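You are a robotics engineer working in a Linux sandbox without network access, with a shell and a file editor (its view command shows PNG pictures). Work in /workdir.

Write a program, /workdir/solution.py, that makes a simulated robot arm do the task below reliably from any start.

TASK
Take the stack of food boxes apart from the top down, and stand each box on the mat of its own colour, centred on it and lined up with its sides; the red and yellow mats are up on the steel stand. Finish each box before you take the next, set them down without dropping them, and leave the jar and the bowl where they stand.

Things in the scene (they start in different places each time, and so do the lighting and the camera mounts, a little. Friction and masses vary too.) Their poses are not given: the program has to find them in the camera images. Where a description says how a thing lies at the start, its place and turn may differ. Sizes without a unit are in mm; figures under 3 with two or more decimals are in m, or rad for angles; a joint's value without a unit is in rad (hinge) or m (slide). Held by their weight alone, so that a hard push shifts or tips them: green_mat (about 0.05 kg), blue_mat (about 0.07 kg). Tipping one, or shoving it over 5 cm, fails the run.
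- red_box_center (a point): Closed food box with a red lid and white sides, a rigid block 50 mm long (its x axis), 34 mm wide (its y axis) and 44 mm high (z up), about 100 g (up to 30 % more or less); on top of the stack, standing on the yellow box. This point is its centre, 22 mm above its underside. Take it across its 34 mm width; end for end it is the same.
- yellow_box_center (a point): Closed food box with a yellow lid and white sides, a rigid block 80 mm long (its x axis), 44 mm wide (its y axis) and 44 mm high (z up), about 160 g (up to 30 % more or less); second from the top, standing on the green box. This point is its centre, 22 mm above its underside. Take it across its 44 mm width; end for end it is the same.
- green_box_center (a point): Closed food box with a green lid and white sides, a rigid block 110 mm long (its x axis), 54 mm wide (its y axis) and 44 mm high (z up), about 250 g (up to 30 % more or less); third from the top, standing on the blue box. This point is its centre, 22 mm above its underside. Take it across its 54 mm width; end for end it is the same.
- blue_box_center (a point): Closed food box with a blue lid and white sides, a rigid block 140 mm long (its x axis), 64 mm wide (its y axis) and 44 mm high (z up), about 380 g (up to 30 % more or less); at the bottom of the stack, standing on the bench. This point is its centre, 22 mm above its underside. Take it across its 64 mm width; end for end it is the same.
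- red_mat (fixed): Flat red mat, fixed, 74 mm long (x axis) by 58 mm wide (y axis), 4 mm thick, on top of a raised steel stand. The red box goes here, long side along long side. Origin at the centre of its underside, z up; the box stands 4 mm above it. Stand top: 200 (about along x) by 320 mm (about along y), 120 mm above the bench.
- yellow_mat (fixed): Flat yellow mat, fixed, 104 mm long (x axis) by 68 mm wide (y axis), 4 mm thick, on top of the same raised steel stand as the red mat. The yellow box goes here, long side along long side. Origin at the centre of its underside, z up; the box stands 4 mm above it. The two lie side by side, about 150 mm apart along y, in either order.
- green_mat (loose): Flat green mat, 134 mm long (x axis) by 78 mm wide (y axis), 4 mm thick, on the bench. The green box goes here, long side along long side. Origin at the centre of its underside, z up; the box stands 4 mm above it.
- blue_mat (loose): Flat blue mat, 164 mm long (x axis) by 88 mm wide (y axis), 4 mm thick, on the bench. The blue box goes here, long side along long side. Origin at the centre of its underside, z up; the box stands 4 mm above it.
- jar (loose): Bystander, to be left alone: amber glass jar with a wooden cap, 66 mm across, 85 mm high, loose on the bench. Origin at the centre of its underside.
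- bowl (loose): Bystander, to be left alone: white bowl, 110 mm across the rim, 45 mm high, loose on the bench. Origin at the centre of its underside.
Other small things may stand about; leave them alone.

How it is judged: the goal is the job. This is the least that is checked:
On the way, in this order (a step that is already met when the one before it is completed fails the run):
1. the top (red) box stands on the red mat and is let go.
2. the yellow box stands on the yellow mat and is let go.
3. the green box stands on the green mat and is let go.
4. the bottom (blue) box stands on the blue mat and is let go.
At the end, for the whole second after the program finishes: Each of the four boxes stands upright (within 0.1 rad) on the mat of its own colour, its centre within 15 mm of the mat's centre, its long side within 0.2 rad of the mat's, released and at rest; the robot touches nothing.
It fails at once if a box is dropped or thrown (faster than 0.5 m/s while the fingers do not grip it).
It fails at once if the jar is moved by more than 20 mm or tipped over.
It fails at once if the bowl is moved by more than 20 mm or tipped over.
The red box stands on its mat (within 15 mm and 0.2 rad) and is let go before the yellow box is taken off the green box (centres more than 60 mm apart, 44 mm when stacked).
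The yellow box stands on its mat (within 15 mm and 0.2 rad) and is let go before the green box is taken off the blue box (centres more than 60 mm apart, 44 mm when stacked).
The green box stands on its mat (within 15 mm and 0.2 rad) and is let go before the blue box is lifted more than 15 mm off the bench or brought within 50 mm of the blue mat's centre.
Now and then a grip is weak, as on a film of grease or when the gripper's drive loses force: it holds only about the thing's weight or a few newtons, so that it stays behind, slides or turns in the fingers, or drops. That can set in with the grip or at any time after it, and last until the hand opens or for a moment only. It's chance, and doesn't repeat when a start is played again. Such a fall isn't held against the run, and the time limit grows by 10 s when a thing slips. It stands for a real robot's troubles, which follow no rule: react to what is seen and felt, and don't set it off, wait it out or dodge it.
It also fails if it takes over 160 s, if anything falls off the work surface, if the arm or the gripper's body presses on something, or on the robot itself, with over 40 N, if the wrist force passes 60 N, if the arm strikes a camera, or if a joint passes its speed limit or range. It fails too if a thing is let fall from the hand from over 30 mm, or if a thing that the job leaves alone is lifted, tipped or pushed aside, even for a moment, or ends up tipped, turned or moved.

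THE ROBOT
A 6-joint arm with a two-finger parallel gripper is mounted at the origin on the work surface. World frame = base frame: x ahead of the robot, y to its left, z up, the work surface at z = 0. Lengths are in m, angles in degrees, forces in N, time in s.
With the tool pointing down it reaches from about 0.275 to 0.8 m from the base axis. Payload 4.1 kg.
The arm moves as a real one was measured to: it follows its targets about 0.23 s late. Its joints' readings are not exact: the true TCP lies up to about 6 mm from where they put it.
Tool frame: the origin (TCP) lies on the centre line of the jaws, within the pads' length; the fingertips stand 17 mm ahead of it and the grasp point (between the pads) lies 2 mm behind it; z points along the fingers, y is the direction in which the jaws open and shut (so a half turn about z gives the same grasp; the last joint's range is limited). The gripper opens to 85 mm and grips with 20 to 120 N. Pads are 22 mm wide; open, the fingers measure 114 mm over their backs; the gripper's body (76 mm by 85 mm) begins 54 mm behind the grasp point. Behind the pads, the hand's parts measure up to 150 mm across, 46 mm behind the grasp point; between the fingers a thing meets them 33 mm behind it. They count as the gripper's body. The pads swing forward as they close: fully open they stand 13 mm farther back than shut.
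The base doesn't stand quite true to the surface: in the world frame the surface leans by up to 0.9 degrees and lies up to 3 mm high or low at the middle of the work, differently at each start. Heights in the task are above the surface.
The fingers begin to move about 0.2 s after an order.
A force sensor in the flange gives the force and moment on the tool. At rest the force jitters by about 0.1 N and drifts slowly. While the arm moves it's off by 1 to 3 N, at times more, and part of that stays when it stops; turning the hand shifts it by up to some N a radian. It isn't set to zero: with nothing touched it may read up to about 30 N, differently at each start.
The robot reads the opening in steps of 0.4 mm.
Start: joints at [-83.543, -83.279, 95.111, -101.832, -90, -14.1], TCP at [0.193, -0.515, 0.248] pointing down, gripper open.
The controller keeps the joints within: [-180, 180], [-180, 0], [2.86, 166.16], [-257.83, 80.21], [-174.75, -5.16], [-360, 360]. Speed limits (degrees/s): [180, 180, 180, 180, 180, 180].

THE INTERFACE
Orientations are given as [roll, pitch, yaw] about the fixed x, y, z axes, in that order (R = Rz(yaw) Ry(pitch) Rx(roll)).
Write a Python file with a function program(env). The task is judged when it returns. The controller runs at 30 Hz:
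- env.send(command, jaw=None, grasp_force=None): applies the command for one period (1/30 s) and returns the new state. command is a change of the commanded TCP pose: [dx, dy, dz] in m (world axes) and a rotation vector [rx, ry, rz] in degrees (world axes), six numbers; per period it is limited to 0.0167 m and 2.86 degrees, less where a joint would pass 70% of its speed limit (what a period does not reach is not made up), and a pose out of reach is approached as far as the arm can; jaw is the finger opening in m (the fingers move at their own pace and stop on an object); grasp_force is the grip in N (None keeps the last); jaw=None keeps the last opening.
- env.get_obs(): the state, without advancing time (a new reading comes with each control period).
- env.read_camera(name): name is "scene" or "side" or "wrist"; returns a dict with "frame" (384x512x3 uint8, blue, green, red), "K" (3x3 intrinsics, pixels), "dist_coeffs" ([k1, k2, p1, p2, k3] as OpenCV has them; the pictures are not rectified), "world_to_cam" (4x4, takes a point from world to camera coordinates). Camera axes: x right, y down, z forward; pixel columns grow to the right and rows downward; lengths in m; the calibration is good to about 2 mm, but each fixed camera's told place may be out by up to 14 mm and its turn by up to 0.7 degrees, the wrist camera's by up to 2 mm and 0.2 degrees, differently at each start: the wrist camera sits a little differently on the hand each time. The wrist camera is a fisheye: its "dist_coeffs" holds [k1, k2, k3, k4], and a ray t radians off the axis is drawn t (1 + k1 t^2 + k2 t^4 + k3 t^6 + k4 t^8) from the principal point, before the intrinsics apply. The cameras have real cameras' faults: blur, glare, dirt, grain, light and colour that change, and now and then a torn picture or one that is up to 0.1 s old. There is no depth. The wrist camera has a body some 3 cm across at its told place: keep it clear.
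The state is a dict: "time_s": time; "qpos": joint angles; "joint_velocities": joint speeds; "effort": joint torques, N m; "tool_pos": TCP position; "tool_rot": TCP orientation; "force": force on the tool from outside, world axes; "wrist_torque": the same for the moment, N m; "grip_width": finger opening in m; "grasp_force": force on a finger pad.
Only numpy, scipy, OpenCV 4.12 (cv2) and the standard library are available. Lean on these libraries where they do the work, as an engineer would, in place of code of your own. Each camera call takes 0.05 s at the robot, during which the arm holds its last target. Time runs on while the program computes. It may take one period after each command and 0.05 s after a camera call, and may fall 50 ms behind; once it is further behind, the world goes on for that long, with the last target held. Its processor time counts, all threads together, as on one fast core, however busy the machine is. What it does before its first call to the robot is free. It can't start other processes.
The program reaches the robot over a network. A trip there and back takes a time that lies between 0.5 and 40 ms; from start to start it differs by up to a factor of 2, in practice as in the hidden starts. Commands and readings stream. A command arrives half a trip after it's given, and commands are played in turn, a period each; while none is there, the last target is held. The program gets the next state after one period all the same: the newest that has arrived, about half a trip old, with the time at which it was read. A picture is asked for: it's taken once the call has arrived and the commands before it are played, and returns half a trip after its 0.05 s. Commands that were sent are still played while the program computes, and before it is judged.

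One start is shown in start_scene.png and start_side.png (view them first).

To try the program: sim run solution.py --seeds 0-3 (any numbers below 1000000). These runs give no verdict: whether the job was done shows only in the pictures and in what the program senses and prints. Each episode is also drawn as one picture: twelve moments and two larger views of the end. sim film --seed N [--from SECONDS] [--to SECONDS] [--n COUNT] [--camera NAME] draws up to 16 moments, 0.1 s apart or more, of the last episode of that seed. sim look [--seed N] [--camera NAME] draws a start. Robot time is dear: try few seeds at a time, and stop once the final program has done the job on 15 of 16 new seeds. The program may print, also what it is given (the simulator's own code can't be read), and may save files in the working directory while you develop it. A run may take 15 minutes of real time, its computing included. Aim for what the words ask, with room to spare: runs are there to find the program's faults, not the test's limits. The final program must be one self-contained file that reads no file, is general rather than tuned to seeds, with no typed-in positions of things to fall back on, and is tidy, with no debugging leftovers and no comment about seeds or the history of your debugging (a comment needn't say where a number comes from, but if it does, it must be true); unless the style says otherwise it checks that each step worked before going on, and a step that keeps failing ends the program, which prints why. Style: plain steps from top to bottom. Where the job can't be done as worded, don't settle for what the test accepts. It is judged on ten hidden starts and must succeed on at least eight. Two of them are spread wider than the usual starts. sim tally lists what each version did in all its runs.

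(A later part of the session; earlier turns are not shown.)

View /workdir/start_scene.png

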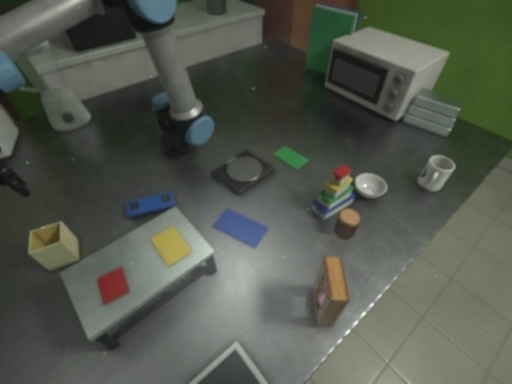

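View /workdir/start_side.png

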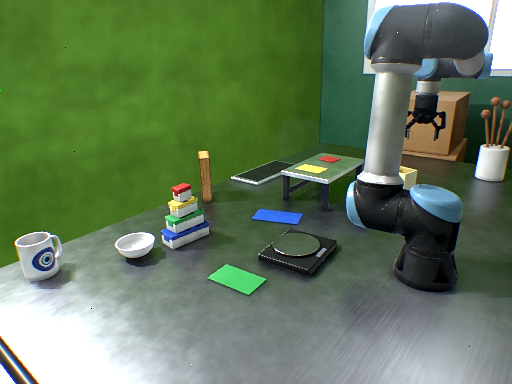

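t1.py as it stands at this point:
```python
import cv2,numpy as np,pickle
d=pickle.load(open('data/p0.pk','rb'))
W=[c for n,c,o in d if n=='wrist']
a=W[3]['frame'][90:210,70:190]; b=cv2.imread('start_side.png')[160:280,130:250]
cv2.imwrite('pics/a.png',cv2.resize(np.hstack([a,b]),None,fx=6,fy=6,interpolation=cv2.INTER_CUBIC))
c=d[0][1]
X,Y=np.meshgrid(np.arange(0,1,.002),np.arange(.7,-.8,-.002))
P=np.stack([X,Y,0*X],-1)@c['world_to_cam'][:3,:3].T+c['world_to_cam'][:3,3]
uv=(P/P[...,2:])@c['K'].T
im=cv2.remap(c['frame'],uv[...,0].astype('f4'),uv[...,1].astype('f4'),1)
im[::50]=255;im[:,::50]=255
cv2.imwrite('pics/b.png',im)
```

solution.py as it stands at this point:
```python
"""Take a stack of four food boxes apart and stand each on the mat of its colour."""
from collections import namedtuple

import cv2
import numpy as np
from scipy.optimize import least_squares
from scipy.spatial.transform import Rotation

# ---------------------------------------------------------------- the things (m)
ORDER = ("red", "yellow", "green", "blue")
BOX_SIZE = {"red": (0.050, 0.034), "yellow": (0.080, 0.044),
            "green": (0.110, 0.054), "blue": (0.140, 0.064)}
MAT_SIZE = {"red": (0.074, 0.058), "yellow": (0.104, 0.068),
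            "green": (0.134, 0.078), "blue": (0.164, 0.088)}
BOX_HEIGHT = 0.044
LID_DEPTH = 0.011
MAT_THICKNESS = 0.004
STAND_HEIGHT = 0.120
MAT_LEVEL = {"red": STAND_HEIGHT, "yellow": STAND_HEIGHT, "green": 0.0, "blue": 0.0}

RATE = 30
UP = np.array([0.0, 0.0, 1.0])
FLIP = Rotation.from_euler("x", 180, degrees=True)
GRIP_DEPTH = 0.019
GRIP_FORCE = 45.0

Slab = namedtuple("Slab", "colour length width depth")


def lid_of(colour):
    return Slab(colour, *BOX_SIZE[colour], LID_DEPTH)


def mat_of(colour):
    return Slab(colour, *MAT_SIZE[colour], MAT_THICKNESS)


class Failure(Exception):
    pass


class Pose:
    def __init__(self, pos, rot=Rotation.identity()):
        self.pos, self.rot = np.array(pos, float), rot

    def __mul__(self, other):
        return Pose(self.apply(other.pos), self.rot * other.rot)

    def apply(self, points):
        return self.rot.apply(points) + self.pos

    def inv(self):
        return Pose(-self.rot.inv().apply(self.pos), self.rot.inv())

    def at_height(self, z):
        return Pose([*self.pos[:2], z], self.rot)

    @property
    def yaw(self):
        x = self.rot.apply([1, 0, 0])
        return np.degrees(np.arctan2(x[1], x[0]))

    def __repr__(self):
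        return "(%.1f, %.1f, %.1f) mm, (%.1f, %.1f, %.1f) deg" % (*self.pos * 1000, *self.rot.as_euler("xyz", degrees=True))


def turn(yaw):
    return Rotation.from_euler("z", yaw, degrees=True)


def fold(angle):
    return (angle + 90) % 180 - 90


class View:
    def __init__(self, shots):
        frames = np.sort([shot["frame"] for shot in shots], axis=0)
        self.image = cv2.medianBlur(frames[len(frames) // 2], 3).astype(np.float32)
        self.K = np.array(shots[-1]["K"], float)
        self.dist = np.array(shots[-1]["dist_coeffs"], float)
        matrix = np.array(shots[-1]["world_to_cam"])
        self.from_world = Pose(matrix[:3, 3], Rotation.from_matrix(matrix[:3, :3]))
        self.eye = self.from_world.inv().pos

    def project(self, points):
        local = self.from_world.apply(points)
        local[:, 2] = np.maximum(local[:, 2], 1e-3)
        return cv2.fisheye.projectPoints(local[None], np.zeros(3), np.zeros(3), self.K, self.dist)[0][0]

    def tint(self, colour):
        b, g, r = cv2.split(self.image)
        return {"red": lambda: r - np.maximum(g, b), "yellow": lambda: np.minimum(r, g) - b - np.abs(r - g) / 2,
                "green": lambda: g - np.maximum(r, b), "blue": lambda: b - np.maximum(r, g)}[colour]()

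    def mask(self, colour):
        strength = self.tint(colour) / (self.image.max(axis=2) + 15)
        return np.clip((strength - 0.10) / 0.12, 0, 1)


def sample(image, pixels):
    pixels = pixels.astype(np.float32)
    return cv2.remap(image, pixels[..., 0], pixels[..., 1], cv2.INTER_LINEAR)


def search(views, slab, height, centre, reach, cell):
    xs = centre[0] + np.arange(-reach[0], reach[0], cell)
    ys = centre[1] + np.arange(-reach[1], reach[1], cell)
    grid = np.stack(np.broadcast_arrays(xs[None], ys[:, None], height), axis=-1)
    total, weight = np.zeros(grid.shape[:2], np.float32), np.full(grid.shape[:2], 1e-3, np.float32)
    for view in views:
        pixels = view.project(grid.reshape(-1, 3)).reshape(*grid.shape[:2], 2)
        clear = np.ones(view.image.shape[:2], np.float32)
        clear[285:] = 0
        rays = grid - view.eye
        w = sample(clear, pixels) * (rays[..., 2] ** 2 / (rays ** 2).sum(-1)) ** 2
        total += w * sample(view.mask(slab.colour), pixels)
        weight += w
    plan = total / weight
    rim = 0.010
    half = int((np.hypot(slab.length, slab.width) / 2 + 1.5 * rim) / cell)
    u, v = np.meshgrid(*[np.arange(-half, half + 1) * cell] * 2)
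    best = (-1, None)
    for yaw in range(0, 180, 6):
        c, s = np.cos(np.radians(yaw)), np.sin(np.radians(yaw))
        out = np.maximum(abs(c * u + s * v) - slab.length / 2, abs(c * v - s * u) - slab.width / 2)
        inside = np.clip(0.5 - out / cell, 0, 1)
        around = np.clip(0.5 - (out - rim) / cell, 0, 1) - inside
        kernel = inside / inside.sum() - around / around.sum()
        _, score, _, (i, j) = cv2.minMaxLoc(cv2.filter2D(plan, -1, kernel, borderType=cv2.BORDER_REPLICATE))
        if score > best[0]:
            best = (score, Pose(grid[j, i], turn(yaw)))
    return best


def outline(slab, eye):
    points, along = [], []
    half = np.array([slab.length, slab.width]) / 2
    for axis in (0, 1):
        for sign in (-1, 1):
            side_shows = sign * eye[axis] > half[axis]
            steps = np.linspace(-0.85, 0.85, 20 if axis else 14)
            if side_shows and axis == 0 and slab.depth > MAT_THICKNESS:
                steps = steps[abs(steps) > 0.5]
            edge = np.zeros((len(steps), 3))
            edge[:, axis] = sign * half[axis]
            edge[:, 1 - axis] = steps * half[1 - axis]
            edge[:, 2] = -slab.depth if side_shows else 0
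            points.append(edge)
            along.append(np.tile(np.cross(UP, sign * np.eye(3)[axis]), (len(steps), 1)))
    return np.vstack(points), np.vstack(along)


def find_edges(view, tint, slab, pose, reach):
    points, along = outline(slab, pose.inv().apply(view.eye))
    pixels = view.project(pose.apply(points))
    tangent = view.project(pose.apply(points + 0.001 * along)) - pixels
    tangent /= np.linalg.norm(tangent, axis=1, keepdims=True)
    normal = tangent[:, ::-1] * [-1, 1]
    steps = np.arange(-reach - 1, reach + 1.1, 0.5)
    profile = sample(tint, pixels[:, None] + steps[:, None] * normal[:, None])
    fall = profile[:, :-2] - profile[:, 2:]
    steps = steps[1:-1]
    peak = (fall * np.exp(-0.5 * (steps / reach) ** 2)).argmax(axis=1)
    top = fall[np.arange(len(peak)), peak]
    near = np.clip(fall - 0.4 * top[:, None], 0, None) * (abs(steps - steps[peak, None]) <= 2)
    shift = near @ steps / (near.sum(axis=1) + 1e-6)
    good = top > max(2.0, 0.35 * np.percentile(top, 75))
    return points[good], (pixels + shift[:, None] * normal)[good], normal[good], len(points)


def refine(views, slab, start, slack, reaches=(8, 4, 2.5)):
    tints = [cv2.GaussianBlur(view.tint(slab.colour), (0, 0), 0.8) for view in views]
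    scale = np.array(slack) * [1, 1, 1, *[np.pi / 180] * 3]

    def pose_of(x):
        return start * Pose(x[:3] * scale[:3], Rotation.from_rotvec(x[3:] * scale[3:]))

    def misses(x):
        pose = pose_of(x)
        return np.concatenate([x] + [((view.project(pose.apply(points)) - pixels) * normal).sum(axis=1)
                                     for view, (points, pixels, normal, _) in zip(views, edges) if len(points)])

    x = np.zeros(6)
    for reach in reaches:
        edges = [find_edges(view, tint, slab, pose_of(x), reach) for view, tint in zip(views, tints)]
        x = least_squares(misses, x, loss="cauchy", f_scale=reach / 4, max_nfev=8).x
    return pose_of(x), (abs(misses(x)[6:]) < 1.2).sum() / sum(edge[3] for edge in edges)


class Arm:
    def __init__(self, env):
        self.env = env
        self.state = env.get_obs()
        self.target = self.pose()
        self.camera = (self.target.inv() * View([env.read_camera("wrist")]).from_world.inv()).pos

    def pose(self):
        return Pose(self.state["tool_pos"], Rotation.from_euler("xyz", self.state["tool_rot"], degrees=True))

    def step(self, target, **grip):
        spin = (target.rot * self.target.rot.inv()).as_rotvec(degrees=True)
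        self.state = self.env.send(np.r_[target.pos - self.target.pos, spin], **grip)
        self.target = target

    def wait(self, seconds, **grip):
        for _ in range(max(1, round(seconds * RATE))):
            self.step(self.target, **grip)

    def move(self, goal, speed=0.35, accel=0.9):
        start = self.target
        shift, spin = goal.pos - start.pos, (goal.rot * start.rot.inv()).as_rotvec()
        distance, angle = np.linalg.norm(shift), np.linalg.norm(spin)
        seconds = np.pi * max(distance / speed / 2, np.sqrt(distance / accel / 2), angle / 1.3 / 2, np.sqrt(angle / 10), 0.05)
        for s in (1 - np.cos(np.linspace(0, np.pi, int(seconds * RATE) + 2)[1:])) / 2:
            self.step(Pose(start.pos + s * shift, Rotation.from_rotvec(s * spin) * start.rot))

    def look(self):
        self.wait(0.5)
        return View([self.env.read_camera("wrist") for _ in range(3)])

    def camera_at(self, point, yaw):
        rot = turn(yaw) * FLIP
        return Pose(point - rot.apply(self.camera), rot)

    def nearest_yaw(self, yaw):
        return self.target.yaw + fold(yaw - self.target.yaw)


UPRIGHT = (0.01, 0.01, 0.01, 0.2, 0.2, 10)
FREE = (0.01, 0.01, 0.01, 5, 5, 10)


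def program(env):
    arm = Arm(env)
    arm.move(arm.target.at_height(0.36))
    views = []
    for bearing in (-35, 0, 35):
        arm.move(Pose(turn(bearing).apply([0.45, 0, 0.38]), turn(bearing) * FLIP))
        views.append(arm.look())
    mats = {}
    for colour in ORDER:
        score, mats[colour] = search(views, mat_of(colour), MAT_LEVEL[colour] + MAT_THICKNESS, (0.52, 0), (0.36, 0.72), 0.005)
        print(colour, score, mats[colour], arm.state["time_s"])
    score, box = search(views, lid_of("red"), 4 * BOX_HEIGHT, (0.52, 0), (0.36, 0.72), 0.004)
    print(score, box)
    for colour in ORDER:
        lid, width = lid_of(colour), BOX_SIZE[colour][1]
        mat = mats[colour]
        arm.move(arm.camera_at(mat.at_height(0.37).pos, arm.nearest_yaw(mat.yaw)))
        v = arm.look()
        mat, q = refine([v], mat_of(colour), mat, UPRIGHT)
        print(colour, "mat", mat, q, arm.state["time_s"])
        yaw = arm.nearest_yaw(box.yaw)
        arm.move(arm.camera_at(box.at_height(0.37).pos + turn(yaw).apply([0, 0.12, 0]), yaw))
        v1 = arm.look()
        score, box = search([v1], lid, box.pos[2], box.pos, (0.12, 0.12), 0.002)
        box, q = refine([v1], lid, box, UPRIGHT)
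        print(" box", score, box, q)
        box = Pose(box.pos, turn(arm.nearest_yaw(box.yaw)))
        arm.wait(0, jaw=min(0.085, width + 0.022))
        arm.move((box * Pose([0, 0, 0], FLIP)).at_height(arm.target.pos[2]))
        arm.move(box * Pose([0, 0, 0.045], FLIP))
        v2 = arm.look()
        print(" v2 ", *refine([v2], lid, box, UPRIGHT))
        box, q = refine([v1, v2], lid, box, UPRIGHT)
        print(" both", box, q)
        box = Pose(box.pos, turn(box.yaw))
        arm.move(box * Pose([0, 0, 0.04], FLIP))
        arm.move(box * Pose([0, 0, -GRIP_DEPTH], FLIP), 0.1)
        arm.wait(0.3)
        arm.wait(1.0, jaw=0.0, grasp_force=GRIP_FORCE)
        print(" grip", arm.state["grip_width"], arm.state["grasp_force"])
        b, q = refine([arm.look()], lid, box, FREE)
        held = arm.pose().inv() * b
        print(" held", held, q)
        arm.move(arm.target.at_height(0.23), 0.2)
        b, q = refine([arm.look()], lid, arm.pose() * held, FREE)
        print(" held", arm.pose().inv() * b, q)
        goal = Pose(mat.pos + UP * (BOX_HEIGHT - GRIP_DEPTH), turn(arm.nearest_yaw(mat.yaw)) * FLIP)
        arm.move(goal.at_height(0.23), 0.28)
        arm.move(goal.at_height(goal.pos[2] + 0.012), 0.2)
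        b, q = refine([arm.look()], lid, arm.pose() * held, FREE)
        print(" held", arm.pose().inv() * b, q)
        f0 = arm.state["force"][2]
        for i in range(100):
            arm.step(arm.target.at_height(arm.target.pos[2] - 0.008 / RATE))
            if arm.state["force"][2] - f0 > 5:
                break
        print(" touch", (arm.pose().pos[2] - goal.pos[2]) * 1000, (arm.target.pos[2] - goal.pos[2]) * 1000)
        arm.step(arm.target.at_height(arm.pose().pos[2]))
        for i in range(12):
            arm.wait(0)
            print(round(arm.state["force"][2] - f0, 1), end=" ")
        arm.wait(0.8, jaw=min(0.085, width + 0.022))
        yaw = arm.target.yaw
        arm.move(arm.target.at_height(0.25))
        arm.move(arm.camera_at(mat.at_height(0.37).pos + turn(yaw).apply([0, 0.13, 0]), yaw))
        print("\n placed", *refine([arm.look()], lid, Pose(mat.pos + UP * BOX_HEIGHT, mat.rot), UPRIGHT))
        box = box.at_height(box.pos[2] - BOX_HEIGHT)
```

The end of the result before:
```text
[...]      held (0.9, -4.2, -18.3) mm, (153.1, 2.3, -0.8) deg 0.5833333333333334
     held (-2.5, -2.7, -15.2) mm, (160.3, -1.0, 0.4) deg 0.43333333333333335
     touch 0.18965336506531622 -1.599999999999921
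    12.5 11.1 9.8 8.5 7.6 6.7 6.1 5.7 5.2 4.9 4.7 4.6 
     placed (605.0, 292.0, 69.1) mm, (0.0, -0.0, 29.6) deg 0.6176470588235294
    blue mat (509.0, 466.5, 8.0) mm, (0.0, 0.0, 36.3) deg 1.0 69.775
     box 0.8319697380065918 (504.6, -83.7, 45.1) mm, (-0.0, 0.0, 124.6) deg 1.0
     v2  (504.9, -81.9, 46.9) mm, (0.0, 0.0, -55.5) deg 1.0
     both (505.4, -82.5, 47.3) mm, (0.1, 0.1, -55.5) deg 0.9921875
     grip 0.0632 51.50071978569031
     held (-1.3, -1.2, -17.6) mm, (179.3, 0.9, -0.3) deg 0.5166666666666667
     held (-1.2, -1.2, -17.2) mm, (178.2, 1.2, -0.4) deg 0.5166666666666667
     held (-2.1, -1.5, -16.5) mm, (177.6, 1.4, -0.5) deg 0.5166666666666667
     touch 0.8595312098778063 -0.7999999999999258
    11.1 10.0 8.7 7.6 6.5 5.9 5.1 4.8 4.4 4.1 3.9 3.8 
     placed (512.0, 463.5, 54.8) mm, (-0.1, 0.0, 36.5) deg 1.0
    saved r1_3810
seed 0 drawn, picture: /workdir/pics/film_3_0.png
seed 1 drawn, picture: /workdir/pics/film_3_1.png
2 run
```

```bash
cd /workdir; cat > lib.py <<'E'
from solution import *
import pickle,glob
def load(n):
    d=pickle.load(open(glob.glob(f'data/*{n}*')[0],'rb'))
    P=[p for p in d['pics'] if p[2] is not None]
    G=[]
    for n,c,o in P:
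        if G and G[-1][1] is o: G[-1][0].append(c)
        else: G.append(([c],o))
    return d,G
def sheet(I,out,cols=4,f=1):
    I=list(I)
    while len(I)%cols: I.append(I[0]*0)
    cv2.imwrite(out,cv2.resize(np.vstack([np.hstack(I[i:i+cols]) for i in range(0,len(I),cols)]),None,fx=f,fy=f,interpolation=cv2.INTER_CUBIC))
E
python3 -c "
from lib import *
d,G=load('3810')
print(len(G))
sheet([G[3+7*k+j][0][0]['frame'] for j in (1,2,5,6) for k in range(4)],'pics/a.png')
"
```

View /workdir/pics/a.png

View /workdir/pics/film_3_1.png

```text
31
```

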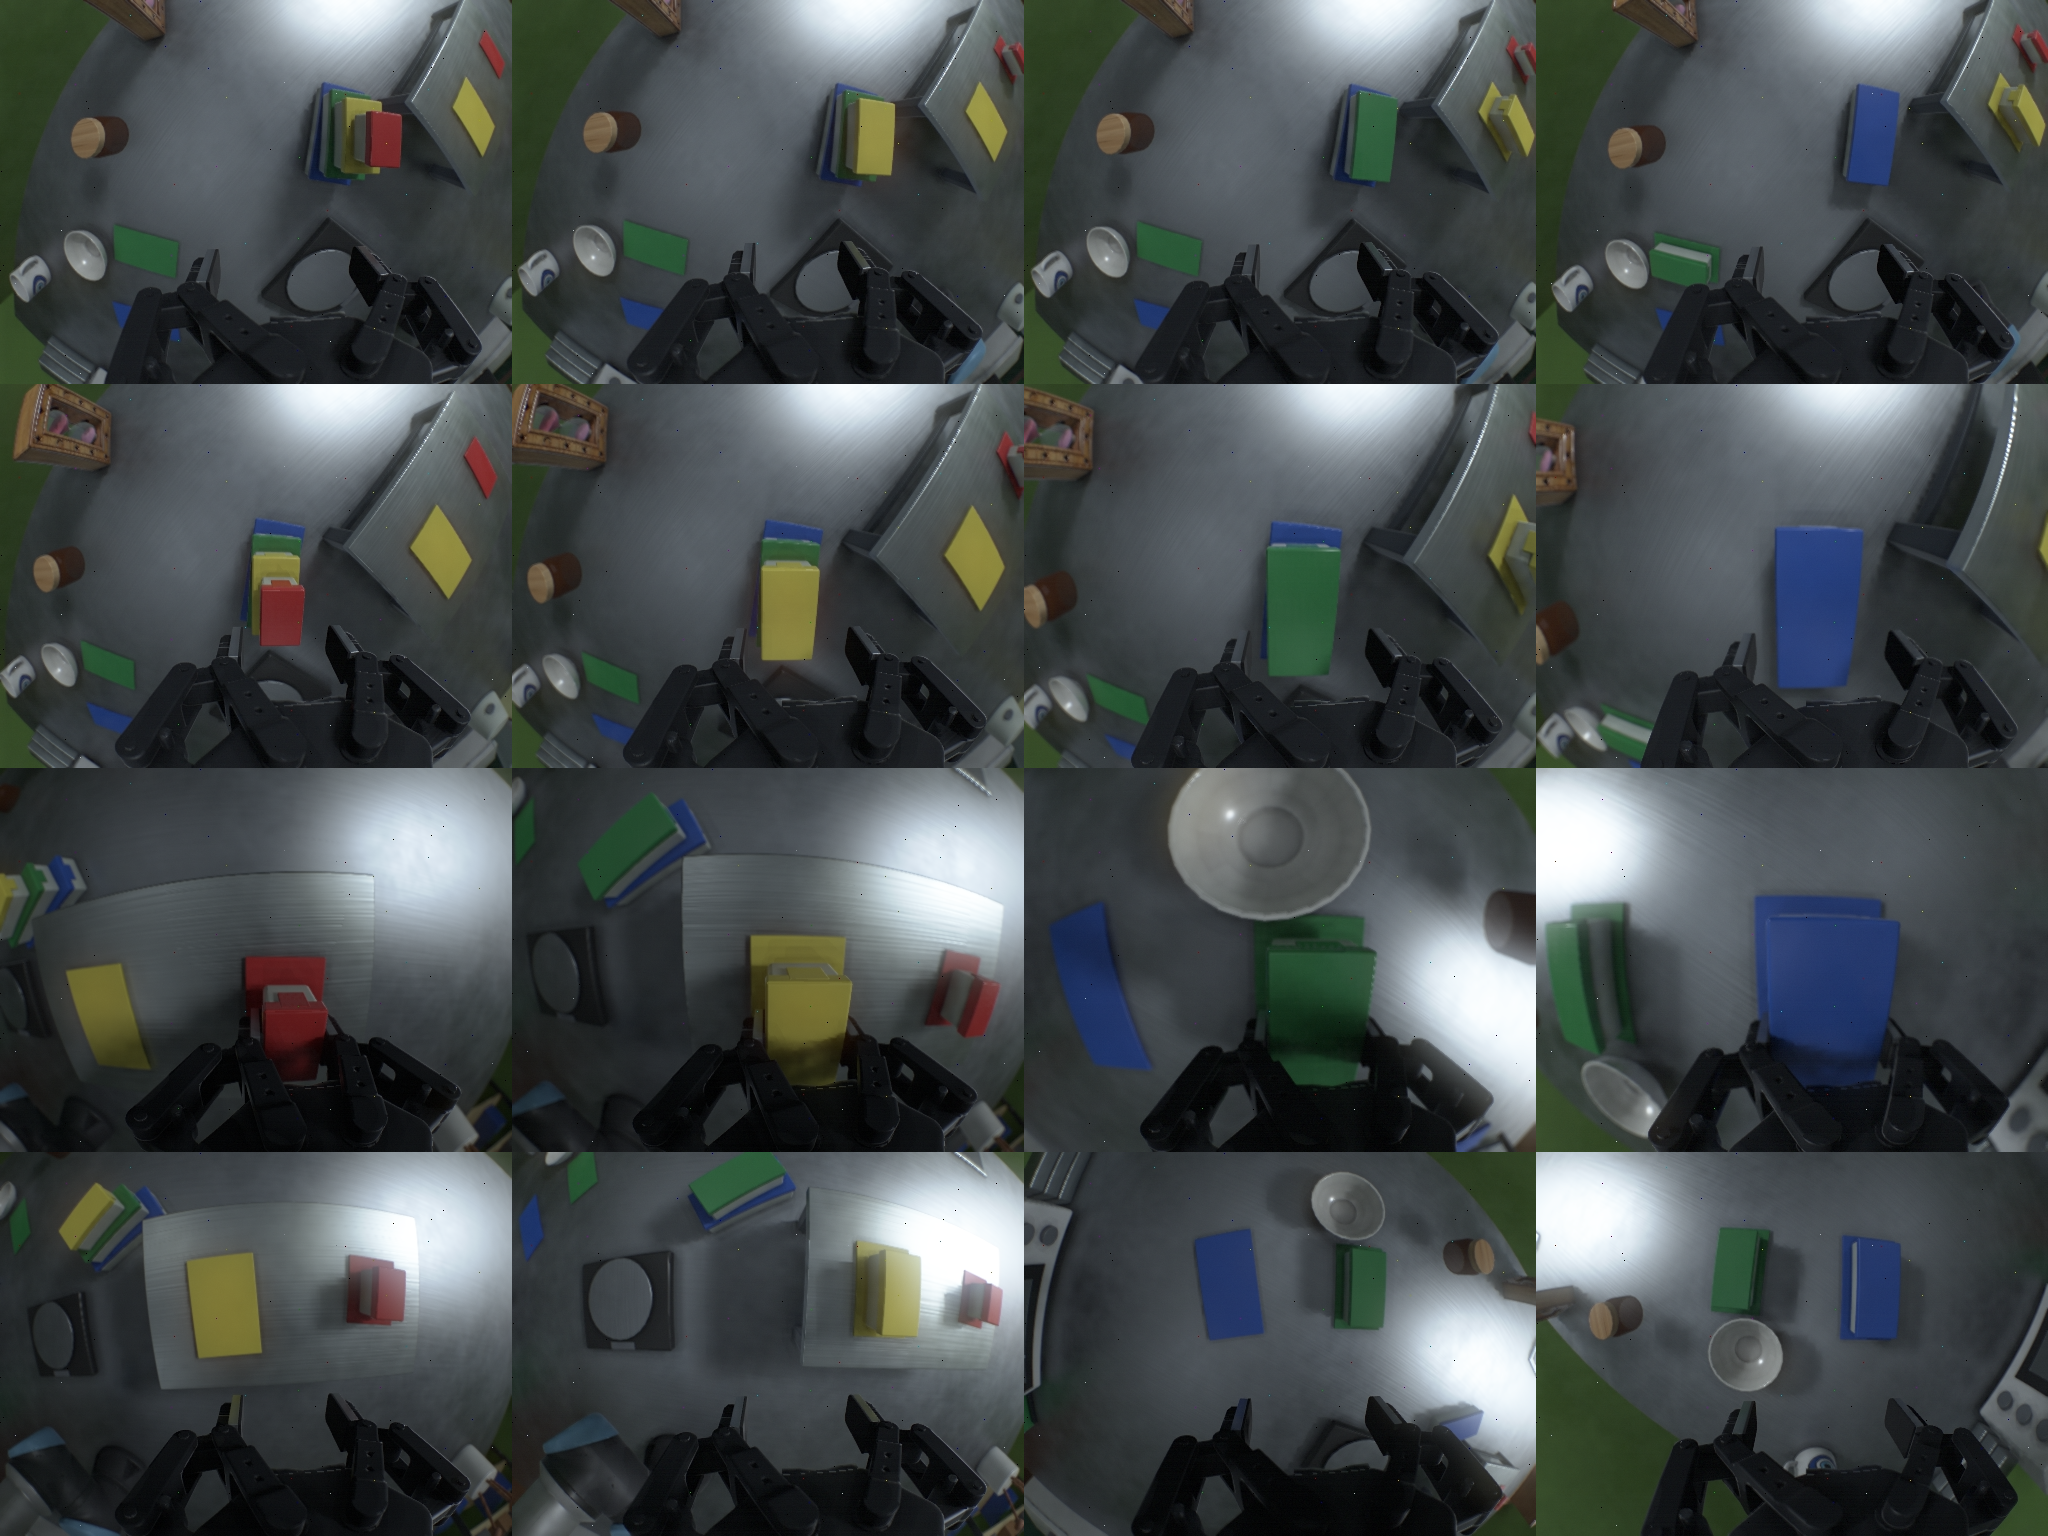

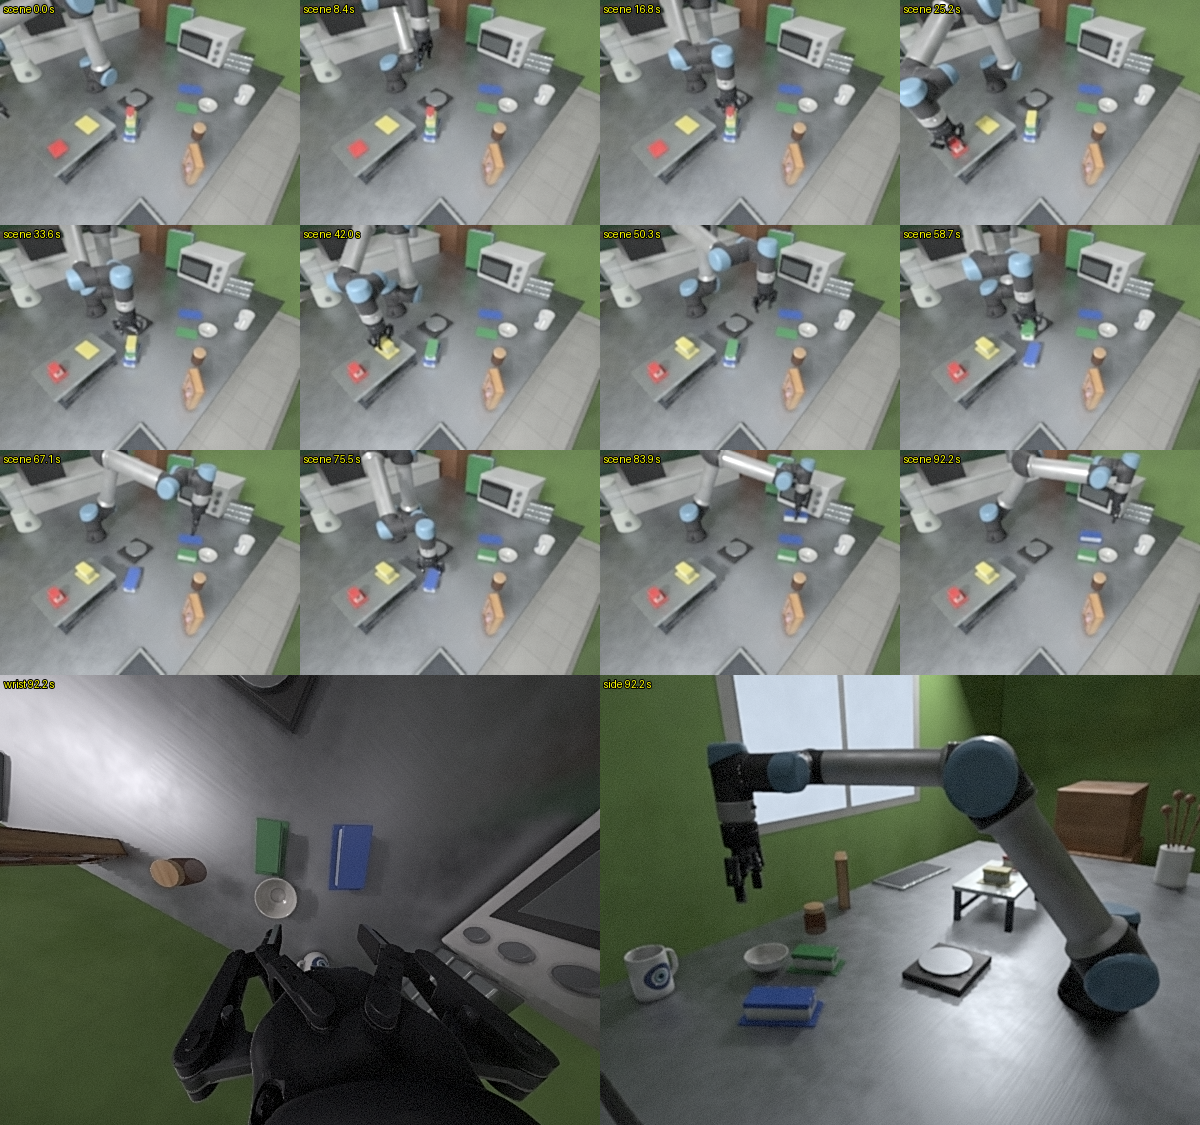

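```bash
cd /workdir; cat > t3.py <<'E'
from lib import *
import solution as S
I=[];M=[]
for n in ('3809','3810'):
  d,G=load(n)
  for k,c in enumerate(ORDER):
    v=View(G[3+7*k+4][0]); I.append(v.image[150:340,190:380].astype('u1'))
    v=View(G[3+7*k+6][0]); s=v.tint(c)/(v.image.max(2)+15); 
    M.append(np.vstack([v.image[70:210,290:480],np.repeat((np.clip(s,0,1)*350).clip(0,255)[70:210,290:480,None],3,2)]).astype('u1'))
sheet(I,'pics/a.png',4,2.5);sheet(M,'pics/b.png',4,2.2)
E
python3 t3.py
```

View /workdir/pics/a.png

View /workdir/pics/b.png

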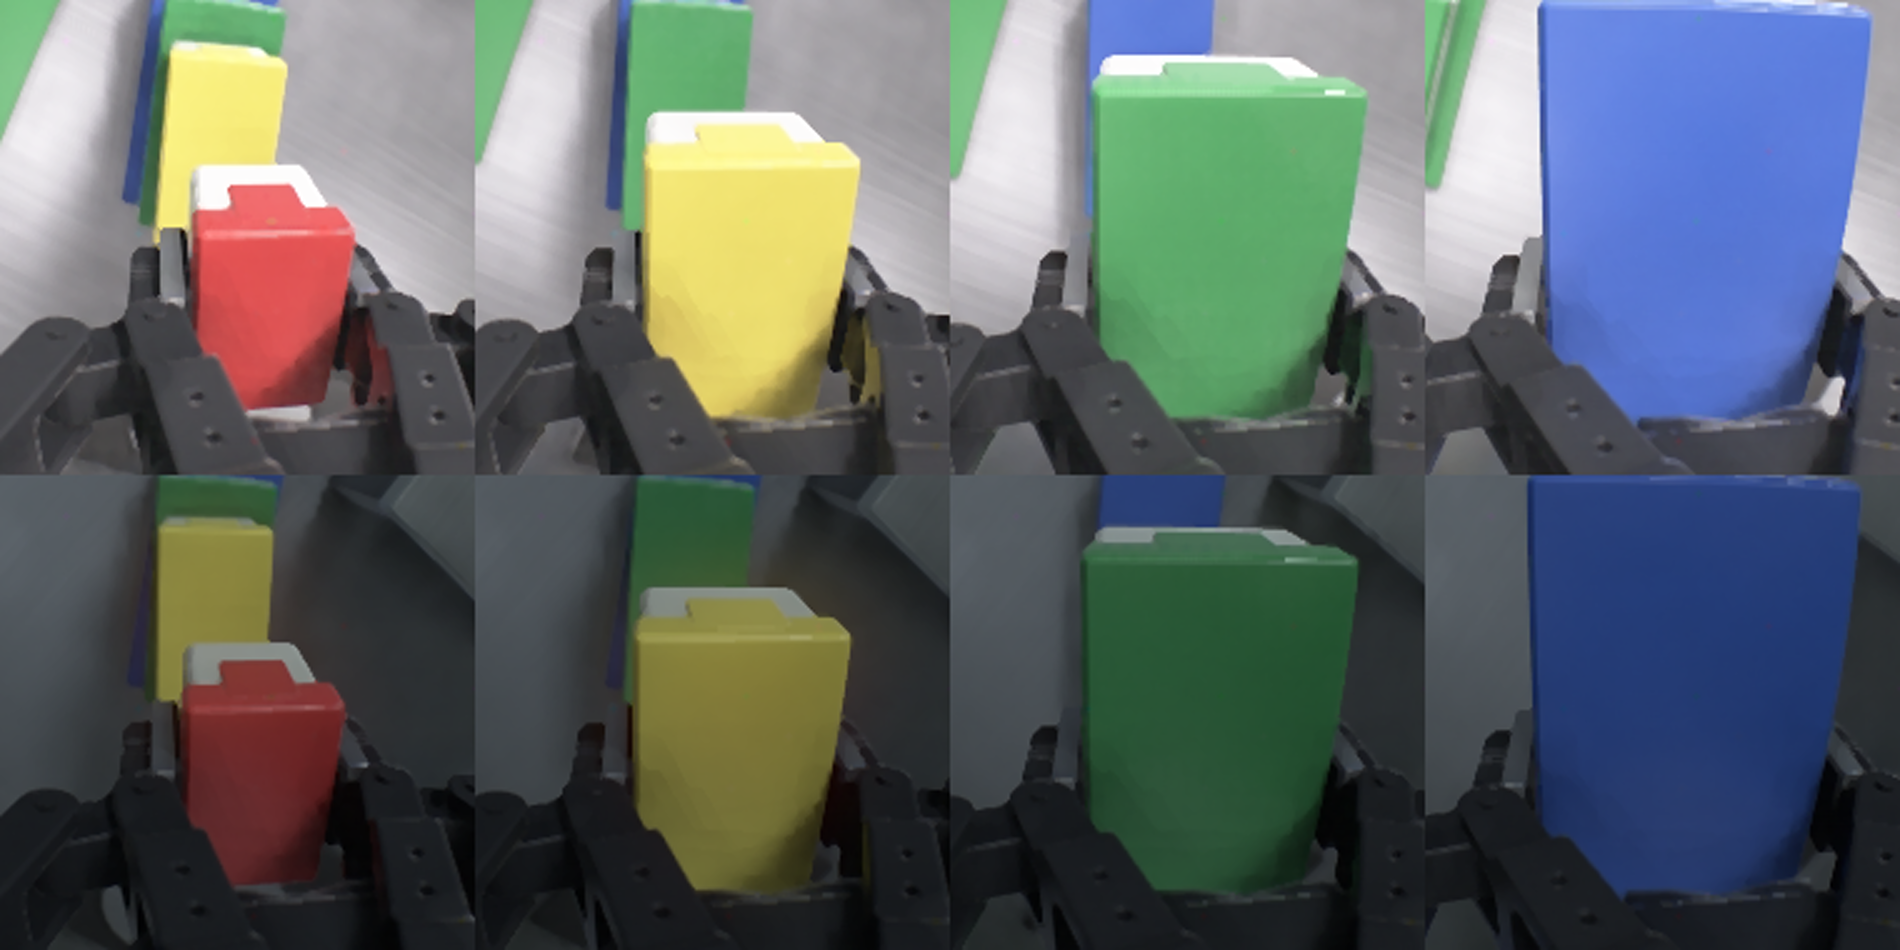

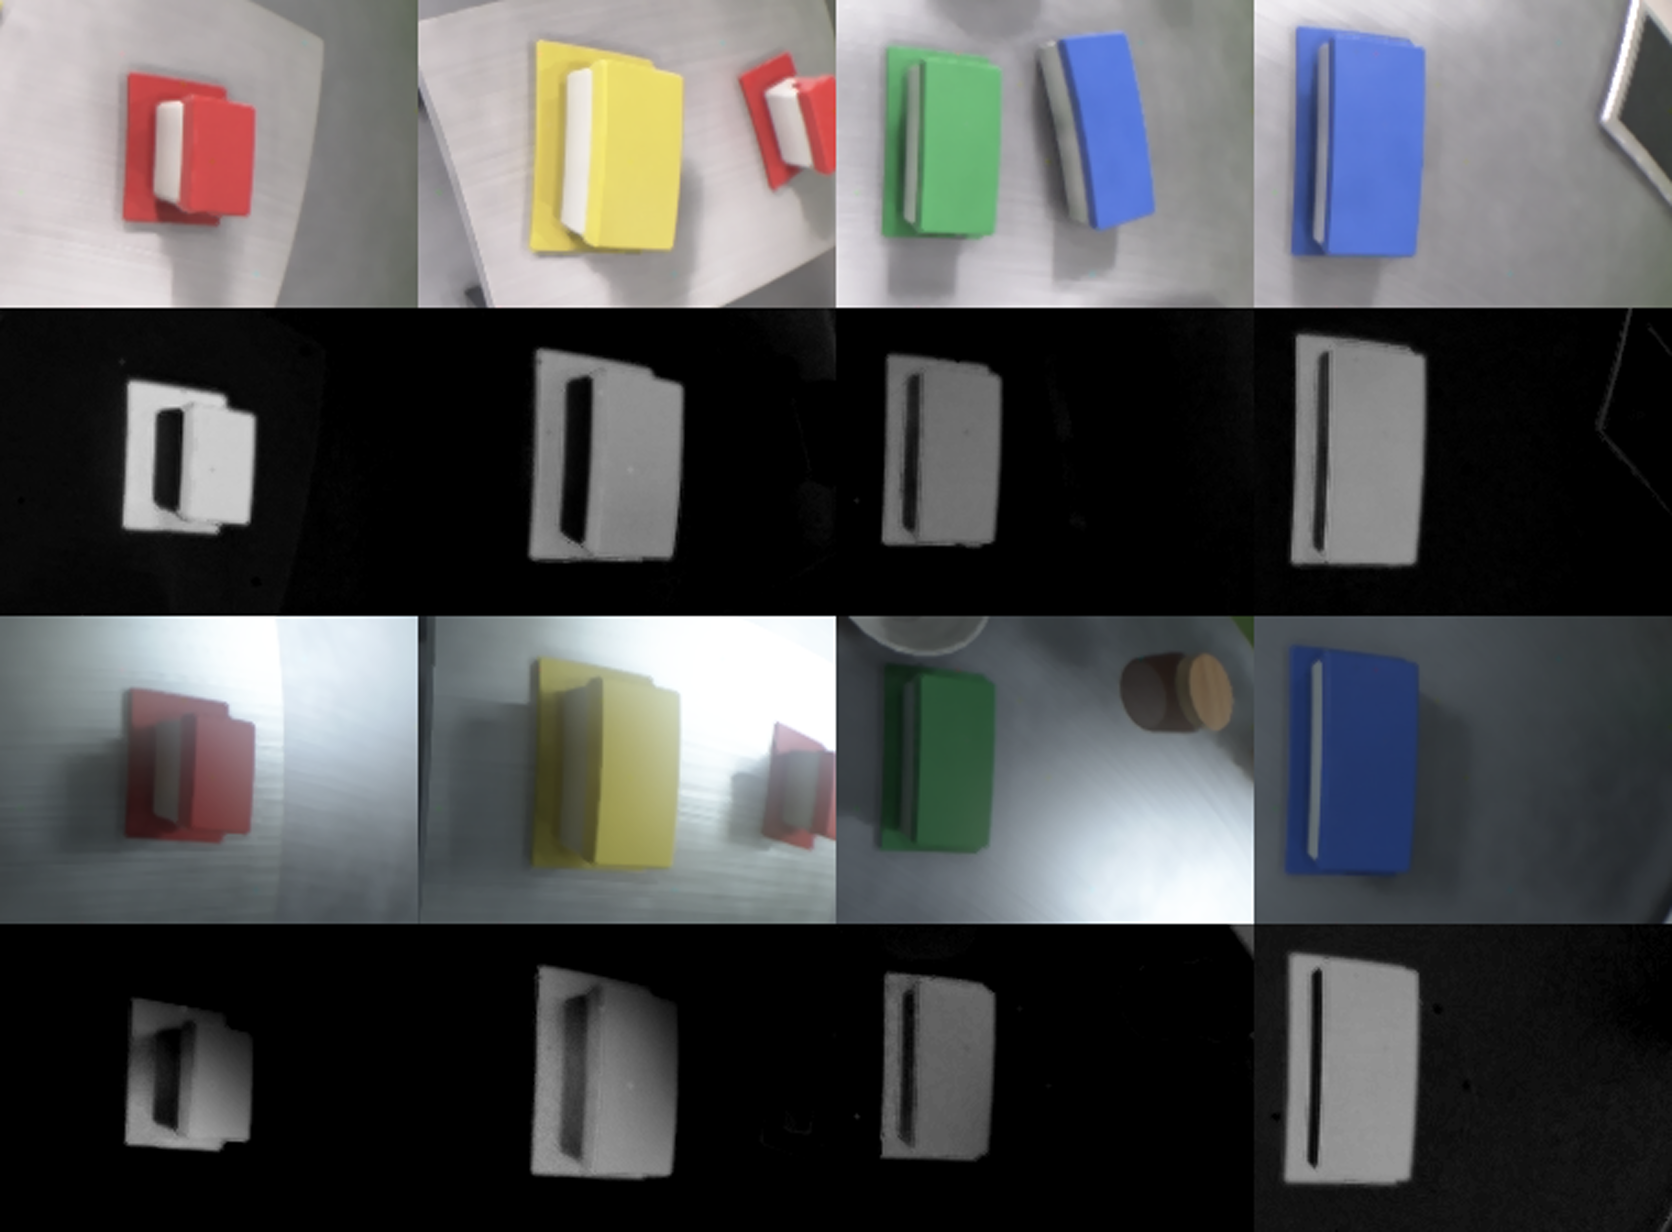

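```bash
cd /workdir; sed -i 's/steps = steps\[abs(steps) > 0.5\]/steps = np.r_[np.linspace(-0.88, -0.66, 4), np.linspace(0.66, 0.88, 4)]/' solution.py; cat > t4.py <<'E'
from lib import *
data=[]
for n,b0 in (('3809',[(534.7,242.6,183.8,29.5),(535.7,243.4,140.8,24.9),(538.3,244.2,95.7,22.1),(542,247.7,51.9,20.7)]),('3810',[(505.5,-80.3,179.3,-46.5),(507.5,-80,135.6,-46.8),(505.8,-81.2,90.9,-50.2),(505.4,-82.5,47.3,-55.5)])):
  d,G=load(n)
  for k,c in enumerate(ORDER):
    data.append((c,Pose(np.array(b0[k][:3])/1000,turn(b0[k][3])),[View(G[3+7*k+j][0]) for j in (1,2,3)]))
for ins,dep in ((0,.011),(0,.009),(.0003,.010),(.0005,.009),(.0005,.011),(.0008,.01)):
  print(ins,dep)
  for c,p,V in data:
    L,W=BOX_SIZE[c]; s=Slab(c,L-2*ins,W-2*ins,dep)
    r=[refine(v,s,p,(.01,.01,.01,1e-3,1e-3,10)) for v in ([V[0]],[V[1]],[V[2]],V[:2],V[1:])]
    print('  ',c[0],*['%6.1f %5.1f %5.1f %.2f|'%(*(p.inv()*a).pos*1000,q) for a,q in r])
E
python3 t4.py
```

```text
0 0.011
   r    0.4  -1.8  -2.9 1.00|   -3.3  -0.6  -5.1 1.00|   -3.0  -1.7  -2.8 0.68|   -0.0   0.0   0.0 0.94|   -2.0  -1.0  -1.7 0.65|
   y    0.3  -0.6  -1.1 0.97|   -1.3  -0.1  -1.5 1.00|   -2.2  -0.9  -1.7 0.58|   -0.1   0.1   0.0 0.95|   -1.8  -0.4  -1.7 0.76|
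   g   -0.1  -1.7  -2.5 0.84|   -1.9  -0.2  -0.9 0.97|    2.0  -0.7   0.4 0.40|   -0.5   0.0   0.3 0.94|   -2.0  -0.3  -0.9 0.62|
   b    0.5  -1.7  -3.1 0.99|   -1.3  -0.0  -0.9 0.97|   -1.2  -0.9  -0.1 0.48|   -0.1   0.0  -0.1 0.95|   -1.4  -0.3  -0.8 0.63|
   r    0.3  -0.7  -1.1 1.00|   -2.7  -0.8  -4.1 1.00|   -3.1   0.5  -2.6 0.81|   -0.0  -0.0   0.0 0.94|   -3.5  -0.5  -5.1 0.84|
   y    0.3  -4.6  -0.5 0.68|   -1.2  -0.2  -1.3 1.00|   -1.7   1.3  -1.3 0.61|   -0.0   0.1  -0.0 0.82|   -2.2   0.2  -3.0 0.65|
   g    0.3  -2.1  -3.3 0.72|   -0.7  -0.0  -0.5 1.00|    2.4   1.4  -0.2 0.48|   -0.1   0.0   0.0 0.85|   -1.0   0.4  -0.8 0.69|
   b    0.5  -1.4  -2.2 1.00|   -0.7  -0.0  -0.4 1.00|   -0.9   1.4  -0.3 0.53|   -0.2   0.0  -0.0 0.99|   -0.9   0.4  -0.8 0.62|
0 0.009
   r    0.4  -0.1  -1.0 1.00|   -2.5  -0.4  -3.9 1.00|   -1.7  -1.3  -1.6 0.71|   -0.0   0.6   0.2 0.92|   -1.1  -0.8  -0.9 0.69|
   y    0.2   0.7   0.6 0.97|   -1.0  -0.1  -1.2 1.00|   -1.5  -0.9  -1.6 0.56|   -0.1   0.1  -0.2 0.97|   -1.2  -0.3  -1.2 0.78|
   g   -0.1  -1.6  -2.4 0.79|   -1.8  -0.2  -0.8 0.97|    2.4  -0.6   0.5 0.40|   -0.5  -0.0   0.3 0.95|   -2.0  -0.3  -1.0 0.66|
   b    0.5  -1.5  -3.0 1.00|   -1.3  -0.0  -0.8 0.97|   -1.0  -0.9  -0.0 0.50|   -0.1   0.0  -0.1 0.97|   -1.3  -0.3  -0.7 0.65|
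   r    0.3   1.1   0.9 1.00|   -1.9  -0.5  -2.9 1.00|   -1.5   1.1  -0.9 0.71|   -0.1   0.1  -0.1 0.98|   -2.8  -0.3  -4.3 0.85|
   y    0.3  -3.8  -0.6 0.71|   -0.8  -0.1  -0.8 1.00|   -1.1   1.3  -1.3 0.61|   -0.0   0.0   0.1 0.85|   -1.3   0.5  -1.8 0.69|
   g    0.3  -2.5  -3.6 0.87|   -0.6  -0.0  -0.3 1.00|   -0.7   1.1  -0.3 0.50|   -0.1   0.0   0.1 0.85|   -0.6   0.5  -0.4 0.67|
   b    0.5  -0.9  -2.1 1.00|   -0.6  -0.0  -0.3 1.00|   -0.8   1.4  -0.3 0.53|   -0.2   0.0  -0.0 1.00|   -0.8   0.6  -0.6 0.65|
0.0003 0.01
   r    0.4   0.6   0.5 1.00|   -1.8  -0.2  -2.1 1.00|   -1.3  -1.2  -0.6 0.68|    0.1   0.5   0.6 1.00|   -0.8  -0.6   0.1 0.75|
   y    0.2   1.2   1.9 0.99|   -0.2   0.1   0.5 1.00|   -1.1  -0.6  -0.2 0.56|   -0.0   0.3   0.6 0.97|   -0.7  -0.1   0.1 0.78|
   g   -0.1  -1.1  -0.9 0.79|   -1.0   0.0   0.6 0.98|    2.7  -0.4   1.6 0.40|   -0.4   0.1   1.2 0.95|   -1.0  -0.1   0.8 0.67|
   b    0.5  -1.1  -1.6 1.00|   -0.7   0.1   0.3 0.97|   -0.7  -0.8   1.0 0.48|    0.2   0.2   0.9 0.96|   -0.2  -0.0   0.9 0.69|
   r    0.3   1.7   2.4 1.00|   -1.2  -0.3  -1.1 1.00|   -1.6   0.9  -0.8 0.82|   -0.1   0.0   0.4 1.00|   -1.9   0.0  -2.2 0.80|
   y    0.2  -3.2   1.2 0.69|   -0.2   0.0   0.6 1.00|   -0.7   1.6   0.2 0.61|    0.1   0.1   0.9 0.85|   -1.0   0.7  -0.9 0.61|
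   g    0.3  -2.0  -2.1 0.85|    0.1   0.1   1.0 1.00|   -0.3   1.3   0.9 0.50|    0.2   0.1   1.0 0.86|   -0.3   0.7   0.5 0.64|
   b    0.5  -0.5  -0.7 1.00|   -0.2   0.1   0.7 1.00|   -0.5   1.6   0.7 0.53|    0.1   0.1   0.9 1.00|   -0.5   0.5   0.1 0.60|
0.0005 0.009
   r    0.4   2.4   3.0 1.00|   -0.6   0.1   0.1 1.00|   -0.0  -0.8   0.9 0.69|    0.1   0.4   0.9 0.92|    0.2  -0.3   1.4 0.81|
   y    0.0   2.6   4.3 0.93|    0.5   0.3   1.9 1.00|   -0.2  -0.3   0.8 0.55|    0.0   0.4   1.0 0.99|    0.1   0.1   1.4 0.77|
   g   -0.2  -0.9  -0.0 0.78|   -0.3   0.2   1.8 0.97|    3.2  -0.2   2.4 0.42|   -0.3   0.2   1.8 0.92|   -0.7   0.0   1.5 0.69|
   b    0.5  -0.6  -0.5 1.00|   -0.0   0.3   1.3 0.98|   -0.4  -0.6   1.7 0.48|    0.3   0.3   1.5 0.99|    0.2   0.1   1.6 0.69|
   r    0.3   3.6   5.0 1.00|   -0.0  -0.0   1.2 1.00|   -0.2   1.2   0.7 0.82|    0.0   0.1   0.9 0.85|    0.1   0.4   1.5 0.77|
   y    0.3  -2.2   2.2 0.71|    0.5   0.2   2.0 1.00|    0.2   1.8   1.2 0.60|    0.3   0.2   1.6 0.85|   -0.2   0.9   0.4 0.61|
   g    0.3  -1.8  -1.1 0.99|    0.6   0.3   2.0 1.00|    0.2   1.5   1.8 0.52|    0.3   0.2   1.6 0.91|    0.2   0.9   1.4 0.62|
   b    0.4   0.1   0.6 1.00|    0.1   0.2   1.4 1.00|   -0.2   1.7   1.4 0.53|    0.2   0.2   1.4 1.00|   -0.2   0.7   0.7 0.57|
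0.0005 0.011
   r    0.4   0.8   1.2 1.00|   -1.5  -0.1  -1.1 1.00|   -1.9  -1.8  -1.3 0.79|    0.1   0.4   0.9 1.00|   -0.7  -0.6   0.5 0.78|
   y    0.1   1.3   2.5 0.99|    0.2   0.3   1.5 0.95|   -0.9  -0.3   0.7 0.56|    0.0   0.4   1.1 0.99|   -0.5  -0.0   0.9 0.79|
   g   -0.2  -0.8   0.1 0.78|   -0.2   0.2   1.9 0.94|    2.9  -0.2   2.4 0.42|   -0.3   0.2   1.8 0.94|   -0.4   0.1   2.0 0.66|
   b    0.5  -0.9  -0.8 1.00|   -0.2   0.3   1.1 0.97|   -0.5  -0.6   1.7 0.47|    0.3   0.3   1.5 0.97|    0.2   0.1   1.6 0.69|
   r    0.3   1.9   3.1 1.00|   -0.8  -0.2  -0.0 1.00|   -1.6   0.8  -0.5 0.81|   -0.1   0.1   0.8 1.00|   -1.6   0.3  -1.0 0.85|
   y    0.2  -3.0   2.3 0.68|    0.1   0.1   1.5 1.00|   -0.5   1.8   1.2 0.61|    0.1   0.2   1.4 0.85|   -1.1   0.7  -0.8 0.60|
   g    0.2  -2.6  -1.2 0.99|    0.5   0.2   1.9 1.00|    3.3   1.7   1.8 0.44|    0.3   0.2   1.5 0.85|   -0.1   0.8   1.1 0.61|
   b    0.4  -0.4   0.2 1.00|    0.0   0.2   1.4 1.00|   -0.3   1.7   1.4 0.53|    0.2   0.2   1.5 1.00|   -0.4   0.6   0.5 0.59|
0.0008 0.01
   r    0.4   3.2   4.5 1.00|    0.1   0.3   1.9 1.00|   -0.3  -1.2   0.8 0.79|    0.1   0.4   1.4 0.89|    0.5  -0.1   2.5 0.85|
   y   -0.0   3.1   5.6 0.99|    1.3   0.6   3.6 0.94|    0.2   0.0   2.2 0.58|    0.1   0.6   1.8 0.95|    0.5   0.2   2.6 0.78|
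   g   -0.2  -0.4   1.5 0.78|    1.0   0.5   3.9 0.92|    3.6   0.0   3.6 0.44|   -0.1   0.3   2.6 0.91|    0.2   0.2   3.2 0.67|
   b    0.5  -0.2   0.9 1.00|    0.6   0.4   2.6 0.94|   -0.1  -0.4   2.7 0.48|    0.5   0.4   2.3 1.00|    0.6   0.2   2.7 0.69|
   r    0.3   4.3   6.7 1.00|    0.7   0.2   3.1 1.00|    0.1   1.3   1.6 0.81|    0.0   0.2   1.5 0.85|   -0.1   0.8   1.4 0.78|
   y    0.2  -1.6   3.9 0.71|    1.1   0.3   3.5 1.00|    0.6   2.1   2.6 0.60|    0.5   0.4   2.4 0.85|    0.2   1.3   1.5 0.60|
   g    0.2  -1.3   0.4 0.97|    1.2   0.4   3.3 1.00|    3.4   1.9   3.0 0.47|    0.4   0.3   2.3 0.90|    0.6   1.1   2.3 0.58|
   b    0.4   0.4   2.0 1.00|    0.5   0.4   2.4 1.00|    0.1   1.9   2.4 0.53|    0.4   0.4   2.2 1.00|    0.0   0.9   1.3 0.57|
```

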